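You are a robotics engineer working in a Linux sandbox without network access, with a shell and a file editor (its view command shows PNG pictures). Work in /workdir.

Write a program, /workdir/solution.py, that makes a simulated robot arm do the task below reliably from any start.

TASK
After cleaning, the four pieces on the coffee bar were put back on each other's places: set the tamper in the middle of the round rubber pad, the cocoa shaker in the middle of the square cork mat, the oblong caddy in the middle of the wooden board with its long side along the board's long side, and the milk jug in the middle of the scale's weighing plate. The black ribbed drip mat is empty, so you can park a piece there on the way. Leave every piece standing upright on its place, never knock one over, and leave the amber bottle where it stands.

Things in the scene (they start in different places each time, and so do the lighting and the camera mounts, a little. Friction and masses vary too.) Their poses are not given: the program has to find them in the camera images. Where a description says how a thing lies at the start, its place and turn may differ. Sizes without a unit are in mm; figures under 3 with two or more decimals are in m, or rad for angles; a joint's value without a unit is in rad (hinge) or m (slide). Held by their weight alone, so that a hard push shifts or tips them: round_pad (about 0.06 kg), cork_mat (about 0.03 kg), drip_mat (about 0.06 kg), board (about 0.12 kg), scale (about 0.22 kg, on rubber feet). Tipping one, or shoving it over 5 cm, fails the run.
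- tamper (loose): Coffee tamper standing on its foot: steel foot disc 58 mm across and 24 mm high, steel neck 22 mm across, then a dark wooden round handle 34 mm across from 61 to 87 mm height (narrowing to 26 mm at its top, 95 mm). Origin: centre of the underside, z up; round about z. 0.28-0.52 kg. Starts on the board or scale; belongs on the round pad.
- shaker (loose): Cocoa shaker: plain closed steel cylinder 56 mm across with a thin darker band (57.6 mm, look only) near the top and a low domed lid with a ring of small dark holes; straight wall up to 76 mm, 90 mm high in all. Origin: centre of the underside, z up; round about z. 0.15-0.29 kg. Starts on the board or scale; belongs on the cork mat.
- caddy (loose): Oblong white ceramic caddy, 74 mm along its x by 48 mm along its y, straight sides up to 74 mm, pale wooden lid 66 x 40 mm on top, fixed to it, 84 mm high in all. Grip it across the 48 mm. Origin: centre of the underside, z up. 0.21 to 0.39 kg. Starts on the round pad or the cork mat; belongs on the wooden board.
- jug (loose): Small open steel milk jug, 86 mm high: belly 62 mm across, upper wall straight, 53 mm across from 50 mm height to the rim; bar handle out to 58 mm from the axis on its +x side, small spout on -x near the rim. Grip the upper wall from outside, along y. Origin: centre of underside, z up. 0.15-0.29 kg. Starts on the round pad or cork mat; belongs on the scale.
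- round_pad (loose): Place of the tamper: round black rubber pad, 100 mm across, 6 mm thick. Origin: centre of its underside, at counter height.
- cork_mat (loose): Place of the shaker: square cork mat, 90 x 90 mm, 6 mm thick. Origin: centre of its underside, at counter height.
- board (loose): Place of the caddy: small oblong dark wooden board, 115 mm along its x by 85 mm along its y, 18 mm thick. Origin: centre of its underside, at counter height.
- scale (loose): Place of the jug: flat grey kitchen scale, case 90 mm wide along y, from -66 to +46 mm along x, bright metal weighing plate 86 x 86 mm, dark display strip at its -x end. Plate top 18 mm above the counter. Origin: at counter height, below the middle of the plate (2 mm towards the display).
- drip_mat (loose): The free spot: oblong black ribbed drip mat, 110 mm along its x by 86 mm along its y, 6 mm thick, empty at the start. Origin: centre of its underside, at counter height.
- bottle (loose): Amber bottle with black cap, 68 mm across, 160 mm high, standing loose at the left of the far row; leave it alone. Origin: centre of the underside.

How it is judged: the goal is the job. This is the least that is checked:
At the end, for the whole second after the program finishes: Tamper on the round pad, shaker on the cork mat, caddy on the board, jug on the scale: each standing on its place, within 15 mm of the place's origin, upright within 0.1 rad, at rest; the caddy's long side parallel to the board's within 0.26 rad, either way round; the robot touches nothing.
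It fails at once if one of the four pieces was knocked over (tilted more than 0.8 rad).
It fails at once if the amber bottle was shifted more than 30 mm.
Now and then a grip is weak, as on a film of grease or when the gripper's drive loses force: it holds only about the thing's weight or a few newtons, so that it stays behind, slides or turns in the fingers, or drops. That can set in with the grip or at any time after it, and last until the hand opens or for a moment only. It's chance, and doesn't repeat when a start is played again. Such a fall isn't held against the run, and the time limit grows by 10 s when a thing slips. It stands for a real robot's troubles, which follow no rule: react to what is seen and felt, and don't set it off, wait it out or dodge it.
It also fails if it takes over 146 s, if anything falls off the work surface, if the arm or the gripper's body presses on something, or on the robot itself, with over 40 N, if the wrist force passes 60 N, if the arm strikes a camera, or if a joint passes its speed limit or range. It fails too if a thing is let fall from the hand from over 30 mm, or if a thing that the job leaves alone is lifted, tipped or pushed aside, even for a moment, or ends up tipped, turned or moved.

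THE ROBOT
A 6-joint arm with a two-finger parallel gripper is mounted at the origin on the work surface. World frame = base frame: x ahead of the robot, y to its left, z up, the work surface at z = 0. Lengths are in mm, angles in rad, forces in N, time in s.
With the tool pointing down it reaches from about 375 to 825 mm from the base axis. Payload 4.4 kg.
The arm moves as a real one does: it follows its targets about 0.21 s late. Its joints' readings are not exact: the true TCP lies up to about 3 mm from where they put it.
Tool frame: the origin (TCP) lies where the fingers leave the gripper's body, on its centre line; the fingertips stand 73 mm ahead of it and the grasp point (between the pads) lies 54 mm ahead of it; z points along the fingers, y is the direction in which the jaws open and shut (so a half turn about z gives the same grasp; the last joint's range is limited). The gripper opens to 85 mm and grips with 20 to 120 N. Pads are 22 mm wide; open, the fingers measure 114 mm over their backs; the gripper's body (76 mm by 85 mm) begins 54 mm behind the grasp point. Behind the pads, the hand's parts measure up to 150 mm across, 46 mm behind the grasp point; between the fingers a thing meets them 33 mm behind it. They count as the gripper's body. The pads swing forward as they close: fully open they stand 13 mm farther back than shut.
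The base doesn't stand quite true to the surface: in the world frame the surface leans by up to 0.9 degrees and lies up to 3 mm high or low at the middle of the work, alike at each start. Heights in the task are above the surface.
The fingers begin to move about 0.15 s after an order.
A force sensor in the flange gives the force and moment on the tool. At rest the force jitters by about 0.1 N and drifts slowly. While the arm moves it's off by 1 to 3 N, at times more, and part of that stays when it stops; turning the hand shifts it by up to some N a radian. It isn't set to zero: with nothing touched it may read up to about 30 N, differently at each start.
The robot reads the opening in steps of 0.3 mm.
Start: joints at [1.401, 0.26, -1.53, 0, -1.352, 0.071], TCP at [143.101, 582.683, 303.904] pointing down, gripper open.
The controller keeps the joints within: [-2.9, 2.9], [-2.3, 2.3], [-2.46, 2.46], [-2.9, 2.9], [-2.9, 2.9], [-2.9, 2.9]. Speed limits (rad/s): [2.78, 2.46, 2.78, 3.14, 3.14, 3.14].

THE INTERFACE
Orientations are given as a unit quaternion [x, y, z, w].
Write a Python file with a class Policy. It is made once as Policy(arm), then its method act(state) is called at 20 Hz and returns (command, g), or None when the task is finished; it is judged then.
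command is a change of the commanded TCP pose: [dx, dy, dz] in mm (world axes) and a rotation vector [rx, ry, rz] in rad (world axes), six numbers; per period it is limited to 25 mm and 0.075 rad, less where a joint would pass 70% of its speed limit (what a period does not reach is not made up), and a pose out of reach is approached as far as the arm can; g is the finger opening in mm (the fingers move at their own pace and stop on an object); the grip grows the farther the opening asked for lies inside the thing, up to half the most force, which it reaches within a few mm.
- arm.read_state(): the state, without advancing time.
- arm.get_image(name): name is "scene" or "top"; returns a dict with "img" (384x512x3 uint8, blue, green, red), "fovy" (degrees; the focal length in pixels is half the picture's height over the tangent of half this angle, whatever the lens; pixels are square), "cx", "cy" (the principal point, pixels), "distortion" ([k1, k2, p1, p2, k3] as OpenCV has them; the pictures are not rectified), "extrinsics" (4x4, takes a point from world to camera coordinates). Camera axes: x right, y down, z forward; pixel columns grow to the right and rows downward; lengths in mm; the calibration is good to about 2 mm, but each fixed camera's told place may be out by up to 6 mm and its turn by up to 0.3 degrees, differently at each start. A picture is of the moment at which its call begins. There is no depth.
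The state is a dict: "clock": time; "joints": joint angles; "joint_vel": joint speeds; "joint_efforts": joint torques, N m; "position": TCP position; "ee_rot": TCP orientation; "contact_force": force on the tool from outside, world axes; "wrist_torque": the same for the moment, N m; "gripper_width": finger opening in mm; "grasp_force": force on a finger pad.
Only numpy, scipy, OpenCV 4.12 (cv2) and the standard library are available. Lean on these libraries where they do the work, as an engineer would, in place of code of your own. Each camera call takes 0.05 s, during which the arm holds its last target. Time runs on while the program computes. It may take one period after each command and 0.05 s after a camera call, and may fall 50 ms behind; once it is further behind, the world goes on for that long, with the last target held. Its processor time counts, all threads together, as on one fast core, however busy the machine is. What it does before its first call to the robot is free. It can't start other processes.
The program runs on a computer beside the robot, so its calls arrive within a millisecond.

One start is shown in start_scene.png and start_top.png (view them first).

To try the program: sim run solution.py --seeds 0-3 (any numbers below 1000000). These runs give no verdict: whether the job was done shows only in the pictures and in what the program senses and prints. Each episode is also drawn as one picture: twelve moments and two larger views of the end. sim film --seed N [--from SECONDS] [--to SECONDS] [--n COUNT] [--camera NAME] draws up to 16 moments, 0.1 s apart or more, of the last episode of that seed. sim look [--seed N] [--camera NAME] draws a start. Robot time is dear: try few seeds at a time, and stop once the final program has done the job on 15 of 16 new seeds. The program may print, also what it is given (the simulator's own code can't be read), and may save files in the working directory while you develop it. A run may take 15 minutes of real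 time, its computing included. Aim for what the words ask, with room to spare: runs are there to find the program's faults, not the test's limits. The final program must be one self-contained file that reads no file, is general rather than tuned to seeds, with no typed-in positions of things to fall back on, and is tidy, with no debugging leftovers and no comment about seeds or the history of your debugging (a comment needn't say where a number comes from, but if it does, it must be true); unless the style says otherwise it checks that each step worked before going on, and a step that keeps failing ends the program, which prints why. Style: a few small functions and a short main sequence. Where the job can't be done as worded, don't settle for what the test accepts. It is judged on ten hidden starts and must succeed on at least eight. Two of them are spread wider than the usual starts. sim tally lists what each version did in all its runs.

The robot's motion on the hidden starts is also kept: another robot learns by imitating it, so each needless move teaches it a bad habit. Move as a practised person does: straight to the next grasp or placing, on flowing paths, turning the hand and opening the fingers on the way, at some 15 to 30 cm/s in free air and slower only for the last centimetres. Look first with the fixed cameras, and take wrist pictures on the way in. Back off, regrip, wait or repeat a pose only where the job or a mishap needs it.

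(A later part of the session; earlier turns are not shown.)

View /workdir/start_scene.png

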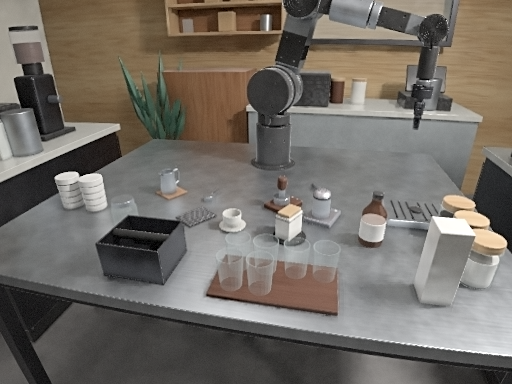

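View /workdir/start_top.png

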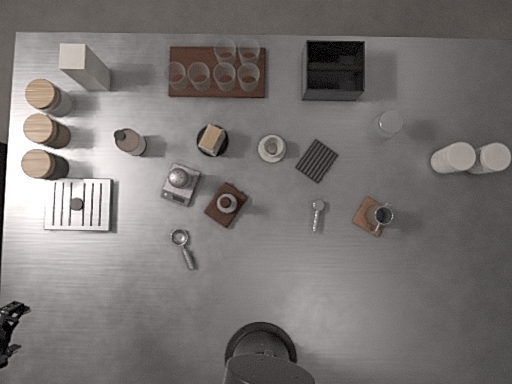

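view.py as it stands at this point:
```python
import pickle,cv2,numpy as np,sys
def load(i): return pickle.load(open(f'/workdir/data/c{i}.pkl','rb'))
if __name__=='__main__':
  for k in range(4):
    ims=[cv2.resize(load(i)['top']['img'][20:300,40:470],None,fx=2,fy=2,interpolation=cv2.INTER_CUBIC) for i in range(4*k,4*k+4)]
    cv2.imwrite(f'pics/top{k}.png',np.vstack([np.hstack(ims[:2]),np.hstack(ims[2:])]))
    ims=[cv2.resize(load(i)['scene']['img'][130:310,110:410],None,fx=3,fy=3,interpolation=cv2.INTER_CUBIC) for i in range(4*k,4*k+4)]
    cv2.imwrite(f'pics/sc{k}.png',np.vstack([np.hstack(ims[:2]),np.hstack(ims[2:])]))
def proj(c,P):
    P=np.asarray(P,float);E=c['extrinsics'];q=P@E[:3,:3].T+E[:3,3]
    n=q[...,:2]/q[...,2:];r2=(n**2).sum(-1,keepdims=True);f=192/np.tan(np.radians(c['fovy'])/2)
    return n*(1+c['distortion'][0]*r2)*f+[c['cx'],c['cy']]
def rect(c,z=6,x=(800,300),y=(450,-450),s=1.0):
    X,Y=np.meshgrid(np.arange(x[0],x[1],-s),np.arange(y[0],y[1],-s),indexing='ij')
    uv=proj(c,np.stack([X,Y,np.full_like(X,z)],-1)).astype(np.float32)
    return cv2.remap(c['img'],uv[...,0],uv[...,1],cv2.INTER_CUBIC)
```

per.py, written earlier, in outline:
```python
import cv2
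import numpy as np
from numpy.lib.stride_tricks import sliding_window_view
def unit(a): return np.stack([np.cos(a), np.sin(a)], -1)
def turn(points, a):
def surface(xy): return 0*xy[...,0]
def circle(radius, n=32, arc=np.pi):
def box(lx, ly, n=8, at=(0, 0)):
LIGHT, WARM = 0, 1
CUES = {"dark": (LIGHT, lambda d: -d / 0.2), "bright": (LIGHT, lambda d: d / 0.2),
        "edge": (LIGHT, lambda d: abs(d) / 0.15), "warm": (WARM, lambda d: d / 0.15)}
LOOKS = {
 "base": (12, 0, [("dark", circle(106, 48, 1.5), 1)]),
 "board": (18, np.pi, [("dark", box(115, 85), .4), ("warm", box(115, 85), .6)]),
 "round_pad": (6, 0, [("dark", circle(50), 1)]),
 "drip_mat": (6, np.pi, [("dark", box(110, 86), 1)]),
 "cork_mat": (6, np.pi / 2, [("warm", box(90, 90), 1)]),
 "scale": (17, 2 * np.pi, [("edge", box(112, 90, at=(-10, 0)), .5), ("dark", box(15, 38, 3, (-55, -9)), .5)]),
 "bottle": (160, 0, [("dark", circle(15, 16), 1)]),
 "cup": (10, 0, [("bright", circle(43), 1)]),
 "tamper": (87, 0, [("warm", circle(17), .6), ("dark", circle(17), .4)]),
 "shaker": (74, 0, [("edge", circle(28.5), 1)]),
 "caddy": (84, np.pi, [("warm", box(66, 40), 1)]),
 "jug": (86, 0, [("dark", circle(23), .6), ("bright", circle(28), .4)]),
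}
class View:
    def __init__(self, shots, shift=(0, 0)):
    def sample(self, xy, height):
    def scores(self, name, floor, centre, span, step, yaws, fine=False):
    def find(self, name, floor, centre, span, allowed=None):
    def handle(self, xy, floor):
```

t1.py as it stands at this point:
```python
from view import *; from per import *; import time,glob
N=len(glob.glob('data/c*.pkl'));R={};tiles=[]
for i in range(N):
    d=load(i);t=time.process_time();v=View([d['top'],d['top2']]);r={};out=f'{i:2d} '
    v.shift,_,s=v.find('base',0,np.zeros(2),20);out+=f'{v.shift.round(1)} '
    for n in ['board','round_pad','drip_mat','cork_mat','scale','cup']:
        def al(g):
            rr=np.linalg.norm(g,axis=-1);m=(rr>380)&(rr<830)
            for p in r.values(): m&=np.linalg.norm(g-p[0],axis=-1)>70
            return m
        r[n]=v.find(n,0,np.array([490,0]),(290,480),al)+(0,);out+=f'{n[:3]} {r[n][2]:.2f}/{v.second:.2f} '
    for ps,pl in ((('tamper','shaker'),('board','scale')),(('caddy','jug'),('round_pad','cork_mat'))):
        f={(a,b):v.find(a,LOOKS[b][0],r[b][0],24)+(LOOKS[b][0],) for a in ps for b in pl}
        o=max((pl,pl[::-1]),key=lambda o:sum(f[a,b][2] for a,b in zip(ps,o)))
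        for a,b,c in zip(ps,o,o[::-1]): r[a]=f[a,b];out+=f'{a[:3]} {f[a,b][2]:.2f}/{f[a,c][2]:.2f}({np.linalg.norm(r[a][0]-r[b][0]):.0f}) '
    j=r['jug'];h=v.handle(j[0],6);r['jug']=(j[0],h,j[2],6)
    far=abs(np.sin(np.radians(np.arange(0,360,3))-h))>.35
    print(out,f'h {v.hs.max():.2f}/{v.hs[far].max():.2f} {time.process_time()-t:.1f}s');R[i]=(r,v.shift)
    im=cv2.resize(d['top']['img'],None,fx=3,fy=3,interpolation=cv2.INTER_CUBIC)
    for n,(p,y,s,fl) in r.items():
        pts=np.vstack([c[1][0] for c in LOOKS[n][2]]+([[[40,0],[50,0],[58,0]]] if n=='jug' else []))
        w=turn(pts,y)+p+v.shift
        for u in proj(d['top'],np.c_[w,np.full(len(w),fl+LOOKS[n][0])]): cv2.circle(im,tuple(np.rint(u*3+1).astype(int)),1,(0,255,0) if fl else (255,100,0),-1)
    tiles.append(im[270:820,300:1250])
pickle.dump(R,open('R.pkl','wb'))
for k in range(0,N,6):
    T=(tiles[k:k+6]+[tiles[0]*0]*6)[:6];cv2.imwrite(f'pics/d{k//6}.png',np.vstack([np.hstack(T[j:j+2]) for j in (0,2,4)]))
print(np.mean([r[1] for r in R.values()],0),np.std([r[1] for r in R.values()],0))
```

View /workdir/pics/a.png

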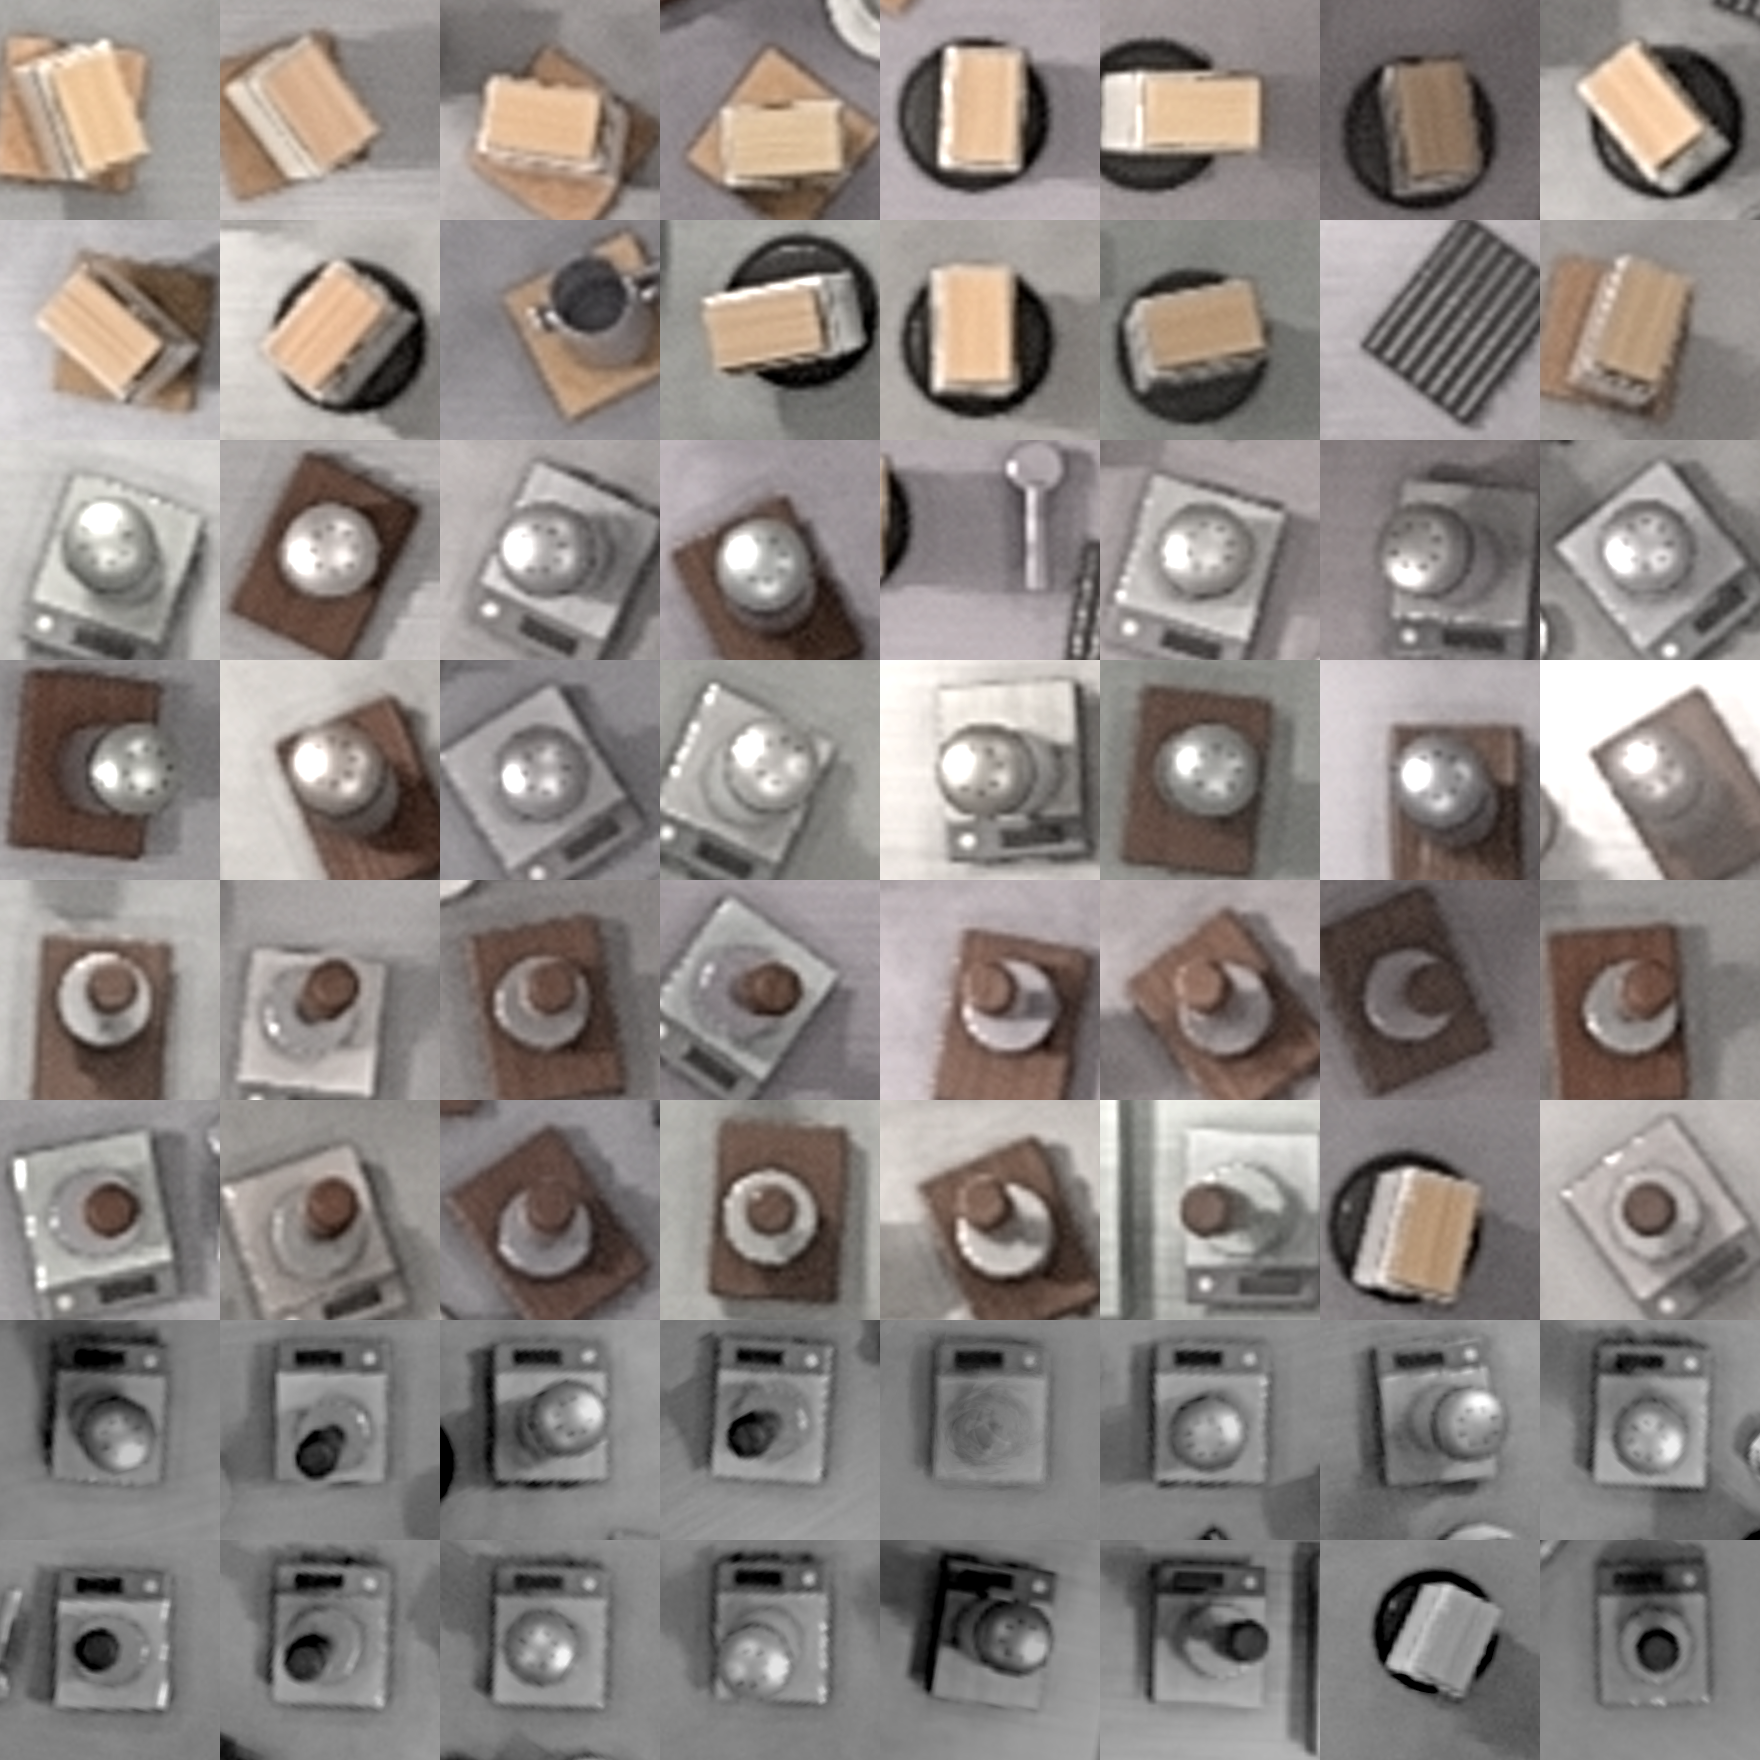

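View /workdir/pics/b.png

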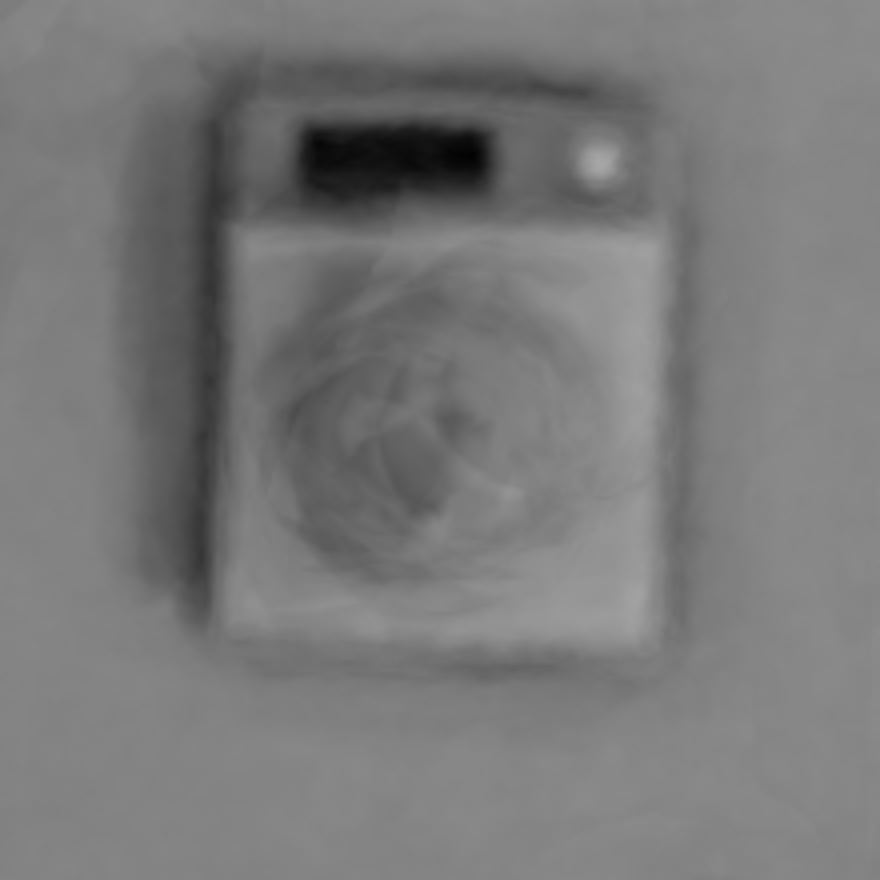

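```bash
cd /workdir; cat > per.py <<'E'
import cv2
import numpy as np
from numpy.lib.stride_tricks import sliding_window_view

def unit(a): return np.exp(1j * a)
def surface(p): return 0*p.real

def circle(radius, n=32, at=0, arc=np.pi):
    normals = unit(np.linspace(-arc, arc, n, endpoint=False))
    return at + radius * normals, normals

def box(lx, ly, n=8, at=0):
    normals = np.repeat([1, 1j, -1, -1j], n)
    points = normals * (0.5 + 1j * np.tile(np.linspace(-0.42, 0.42, n), 4))
    return at + points.real * lx + 1j * points.imag * ly, normals

PI=np.pi
LOOKS = {
 "base": (0, [("dark", 14, circle(106, 48, arc=1.5), 1)]),
 "bottle": (0, [("dark", 155, circle(15, 16), .5), ("warm", 90, circle(34), .5)]),
 "board": (PI, [("dark", 18, box(115, 85), .5), ("warm", 18, box(115, 85), .5)]),
 "round_pad": (0, [("dark", 6, circle(50), .6), ("edge", 6, circle(50), .4)]),
 "drip_mat": (PI, [("dark", 6, box(110, 86), .6), ("edge", 6, (box(80,50)[0], np.full(32,1j)), .4)]),
 "cork_mat": (PI / 2, [("warm", 6, box(90, 90), .7), ("edge", 6, box(90, 90), .3)]),
 "scale": (2 * PI, [("bright", 18, box(86, 86, at=2), .45), ("dark", 16, box(14, 39, 3, -55 - 8j), .35), ("bright", 16, circle(5, 6, -55 + 32j), .2)]),
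 "cup": (0, [("bright", 10, circle(43), .5), ("edge", 10, circle(43), .5)]),
 "tamper": (0, [("warm", 85, circle(16), .4), ("dark", 85, circle(17), .3), ("edge", 23, circle(29), .3)]),
 "shaker": (0, [("bright", 79, circle(25), .35), ("edge", 74, circle(28.5), .45), ("edge", 2, circle(28), .2)]),
 "caddy": (PI, [("warm", 84, box(66, 40), .25), ("edge", 84, box(66, 40), .3), ("edge", 74, box(74, 48), .25), ("plain", 84, box(52, 26), .2)]),
 "jug": (0, [("dark", 86, circle(23), .5), ("bright", 86, circle(28), .3), ("edge", 86, circle(23), .2)]),
}

def cue_field(cue, maps, step, knee):
    plane = maps[..., int(cue == "warm")]
    g = (cv2.Scharr(plane, -1, 0, 1) + 1j * cv2.Scharr(plane, -1, 1, 0)) / np.float32(32 * step)
    size = np.sqrt(abs(g) ** 2 + np.float32(knee) ** 2)
    g /= size
    if cue == "edge": return g * g, 2
    if cue == "plain": return 1 - abs(g), 0
    return (g if cue == "dark" else -g), 1

class View:
    def __init__(self, shots, shift=0):
        self.cam, self.shift = shots[0], shift
        logs = np.log(np.mean([s["img"] for s in shots], 0, dtype=np.float32) + 12)
        self.maps = cv2.GaussianBlur(np.dstack([logs.mean(2), logs[..., 2] - logs[..., 0]]), None, 0.5)

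    def sample(self, p, height):
        cam = self.cam
        world = np.dstack([(p + self.shift).real, (p + self.shift).imag, surface(p) + height])
        q = world @ cam["extrinsics"][:3, :3].T + cam["extrinsics"][:3, 3]
        n = q[..., :2] / q[..., 2:]
        focal = self.maps.shape[0] / 2 / np.tan(np.radians(cam["fovy"]) / 2)
        uv = n * (1 + cam["distortion"][0] * (n * n).sum(-1, keepdims=True)) * focal + (cam["cx"], cam["cy"])
        return cv2.remap(self.maps, uv.astype(np.float32), None, cv2.INTER_CUBIC, borderMode=cv2.BORDER_REPLICATE)

    def match(self, name, floor, centre, span, step, yaws, knee, allowed=None):
        nx, ny = np.ceil(np.broadcast_to(span, 2) / step).astype(int)
        total = np.zeros((len(yaws), 2 * nx + 1, 2 * ny + 1), np.float32)
        for cue, height, (points, normals), weight in LOOKS[name][1]:
            rim = int(abs(points).max() / step) + 3
            x, y = np.ogrid[-nx - rim:nx + rim + 1, -ny - rim:ny + rim + 1]
            grid = centre + step * (x + 1j * y)
            field, order = cue_field(cue, self.sample(grid, floor + height), step, knee)
            windows = sliding_window_view(field, total.shape[1:])
            for k, yaw in enumerate(yaws):
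                at = np.round(points * unit(yaw) / step) + rim * (1 + 1j)
                gains = (weight / len(at) * np.conj(normals * unit(yaw)) ** order).astype(np.complex64)
                total[k] += np.einsum("p,pxy->xy", gains, windows[at.real.astype(int), at.imag.astype(int)]).real
        grid = grid[rim:-rim, rim:-rim]
        if allowed: total[:, ~allowed(grid)] = -1
        k, i, j = np.unravel_index(total.argmax(), total.shape)
        if step>1: self.second = total.max(0)[abs(grid-grid[i,j])>(40 if step>2 else 8)].max()
        return grid[i, j], yaws[k], float(total[k, i, j])

    def find(self, name, floor, centre, span, allowed=None):
        period = LOOKS[name][0]
        step = 3.5 if np.max(span) > 150 else 1.5
        yaws = np.arange(0, period, np.pi / 18) if period else [0.0]
        p, yaw, s = self.match(name, floor, centre, span, step, yaws, 0.015, allowed)
        yaws = yaw + np.linspace(-0.15, 0.15, 13) if period else [0.0]
        p, yaw, s2 = self.match(name, floor, p, 4, 0.7, yaws, 0.04)
        return p, yaw, s

    def handle(self, p, floor):
        angles = np.radians(np.arange(0, 360, 3))
        def ridge(radii, height, width):
            mid, left, right = (self.sample(p + np.outer(unit(angles), radii + s * width), floor + height) for s in (0, 1j, -1j))
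            a, b = mid - left, mid - right
            r = np.maximum(np.minimum(a, b), np.minimum(-a, -b)).clip(0, 0.4)
            return r.sum(-1).mean(1)
        s = ridge(np.arange(32, 57, 2.), 78, 6) + 0.5 * ridge(-np.arange(30, 39, 2.), 84, 12)
        self.hs = s
        return angles[s.argmax()]
E
cat > t1.py <<'E'
from view import *; from per import *; import time,glob
N=len(glob.glob('data/c*.pkl'));R={};tiles={}
H=dict(board=18,scale=18,round_pad=6,cork_mat=6)
for i in range(N):
    d=load(i);t=time.process_time();v=View([d['top'],d['top2']]);r={};out=f'{i:2d} '
    v.shift,_,s=v.find('base',0,0,20);out+=f'{v.shift:5.1f} '
    for n in ['bottle','board','drip_mat','cork_mat','round_pad','scale','cup']:
        def al(g):
            rr=abs(g);m=(rr>380)&(rr<850)
            for p in r.values(): m&=abs(g-p[0])>70
            return m
        r[n]=v.find(n,0,490,(290,480),al)+(0,);out+=f'{n[:3]} {r[n][2]:.2f}/{v.second:.2f} '
    for ps,pl in ((('tamper','shaker'),('board','scale')),(('caddy','jug'),('round_pad','cork_mat'))):
        f={(a,b):v.find(a,H[b],r[b][0],22)+(H[b],v.second) for a in ps for b in pl}
        o=max((pl,pl[::-1]),key=lambda o:sum(f[a,b][2] for a,b in zip(ps,o)))
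        for a,b,c in zip(ps,o,o[::-1]): r[a]=f[a,b][:4];out+=f'{a[:3]} {f[a,b][2]:.2f}/{f[a,b][4]:.2f}/{f[a,c][2]:.2f}({abs(r[a][0]-r[b][0]):.0f}) '
    j=r['jug'];h=v.handle(j[0],6);r['jug']=(j[0],h,j[2],6)
    far=abs(np.sin(np.radians(np.arange(0,360,3))-h))>.35
    print(out.replace('0.','.'),f'h {v.hs.max():.2f}/{v.hs[far].max():.2f} {time.process_time()-t:.1f}s');R[i]=(r,v.shift)
    im=cv2.resize(d['top']['img'],None,fx=5,fy=5,interpolation=cv2.INTER_CUBIC)
    for n,(p,y,s,fl) in r.items():
        im2=im.copy()
        for c in LOOKS[n][1][:1]+([(0,78,(np.array([40,50,58]),),0)] if n=='jug' else []):
            w=c[2][0]*unit(y)+p+v.shift
            for u in proj(d['top'],np.c_[w.real,w.imag,np.full(len(w),fl+c[1])]): cv2.circle(im2,tuple(np.rint(u*5+2).astype(int)),1,(0,255,0),-1)
        w=p+v.shift;u,vv=(proj(d['top'],[w.real,w.imag,fl+LOOKS[n][1][0][1]])*5).astype(int)
        k=130 if not fl else 100
        tiles[i,n]=cv2.resize(im2[vv-k:vv+k,u-k:u+k],(200,200),interpolation=cv2.INTER_AREA)
pickle.dump(R,open('R.pkl','wb'))
for k in range(0,N,8):
    cv2.imwrite(f'pics/d{k//8}.png',np.vstack([np.hstack([tiles[i,n] for n in r if n not in('cup','drip_mat')]) for i in range(k,min(N,k+8))]))
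print(np.mean([r[1] for r in R.values()],0),np.std([r[1] for r in R.values()],0))
E
python3 t1.py
```

View /workdir/pics/d0.png

View /workdir/pics/d1.png

```text
 0 .0+9.0j bot .69/.49 boa .82/.51 dri .76/.40 cor .59/.26 rou .86/.60 sca .78/.42 cup .83/.34 tam .89/.43/.21(16) sha .59/.51/.79(5) cad .52/.42/.31(7) jug .74/.35/.24(3)  h 0.34/0.26 1.0s
 1 7.6+1.5j bot .64/.53 boa .89/.53 dri .84/.46 cor .66/.28 rou .87/.65 sca .73/.44 cup .90/.37 tam .72/.48/.26(7) sha .91/.66/.35(3) cad .57/.47/.28(2) jug .68/.29/.28(3)  h 0.30/0.16 1.3s
 2 9.0-.1j bot .60/.41 boa .85/.54 dri .87/.46 cor .56/.27 rou .93/.67 sca .67/.44 cup .95/.38 tam .79/.42/.21(8) sha .64/.45/.60(1) cad .50/.42/.33(4) jug .86/.29/.22(7)  h 0.55/0.21 1.2s
 3 3.1+3.0j bot .56/.53 boa .84/.53 dri .77/.50 cor .67/.23 rou .85/.74 sca .69/.48 cup .95/.33 tam .76/.51/.23(8) sha .77/.60/.29(10) cad .39/.39/.31(4) jug .80/.28/.23(5)  h 0.26/0.19 1.2s
 4 .0+1.5j bot .68/.47 boa .89/.56 dri .78/.61 cor .58/.40 rou .88/.61 sca .68/.46 cup .86/.40 tam .64/.39/.29(11) sha .62/.40/.56(2) cad .66/.52/.31(5) jug .77/.24/.26(5)  h 0.35/0.12 1.0s
 5 3.8-5.2j bot .64/.41 boa .67/.55 dri .71/.52 cor .66/.28 rou .75/.63 sca .77/.49 cup .88/.33 tam .63/.40/.29(0) sha .68/.48/.52(5) cad .65/.53/.37(8) jug .81/.27/.19(6)  h 0.48/0.15 1.1s
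 6 2.3-4.5j bot .74/.43 boa .80/.49 dri .72/.42 cor .64/.39 rou .79/.64 sca .66/.44 cup .85/.34 tam .66/.47/.31(4) sha .67/.32/.62(7) cad .60/.47/.30(5) jug .85/.25/.22(4)  h 0.41/0.10 1.2s
 7 2.3-3.9j bot .69/.52 boa .85/.46 dri .73/.47 cor .51/.36 rou .78/.54 sca .89/.47 cup .93/.31 tam .72/.52/.36(7) sha .67/.49/.60(7) cad .61/.48/.30(2) jug .87/.23/.23(2)  h 0.32/0.25 1.3s
 8 3.1-2.2j bot .77/.51 boa .75/.54 dri .79/.46 cor .67/.27 rou .89/.61 sca .73/.47 cup .93/.31 tam .82/.55/.20(3) sha .54/.50/.40(8) cad .47/.40/.28(3) jug .76/.29/.34(4)  h 0.53/0.22 1.4s
 9 9.8+3.7j bot .70/.51 boa .85/.59 dri .86/.50 cor .59/.41 rou .77/.60 sca .81/.47 cup .89/.35 tam .75/.43/.31(6) sha .63/.47/.35(8) cad .58/.50/.32(3) jug .89/.22/.23(5)  h 0.23/0.14 1.5s
10 4.5+.0j bot .68/.48 boa .75/.54 dri .78/.46 cor .57/.35 rou .71/.62 sca .68/.49 cup .93/.30 tam .66/.48/.31(7) sha .68/.38/.61(5) cad .58/.47/.31(5) jug .78/.24/.21(6)  h 0.27/0.15 1.5s
11 5.3+5.2j bot .70/.43 boa .81/.54 dri .84/.49 cor .61/.31 rou .76/.63 sca .74/.43 cup .78/.37 tam .91/.55/.28(6) sha .61/.38/.87(7) cad .62/.45/.29(3) jug .86/.30/.31(9)  h 0.34/0.07 1.5s
12 -3.7-2.3j bot .69/.44 boa .85/.49 dri .78/.46 cor .57/.39 rou .72/.61 sca .52/.48 cup .86/.34 tam .67/.44/.24(2) sha .60/.35/.50(14) cad .64/.49/.34(9) jug .85/.26/.20(5)  h 0.29/0.09 1.5s
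13 6.2+2.2j bot .54/.51 boa .84/.50 dri .78/.36 cor .60/.36 rou .70/.55 sca .53/.44 cup .81/.27 tam .08/.07/.27(14) sha .84/.63/.21(7) cad .60/.49/.33(5) jug .88/.18/.30(5)  h 0.41/0.06 1.4s
14 .8+3.0j bot .70/.50 boa .74/.48 dri .82/.46 cor .51/.41 rou .64/.62 sca .63/.47 cup .67/.38 tam .79/.50/.33(4) sha .62/.43/.57(8) cad .35/.31/.28(14) jug .86/.31/.65(11)  h 0.17/0.11 1.2s
15 3.0+2.2j bot .53/.50 boa .70/.57 dri .82/.44 cor .62/.28 rou .89/.56 sca .63/.45 cup .61/.29 tam .78/.51/.21(3) sha .49/.33/.59(3) cad .49/.45/.32(3) jug .91/.33/.28(4)  h 0.37/0.06 1.3s
(3.5687499999999996+0.8187500000000001j) 5.007486582608085
```

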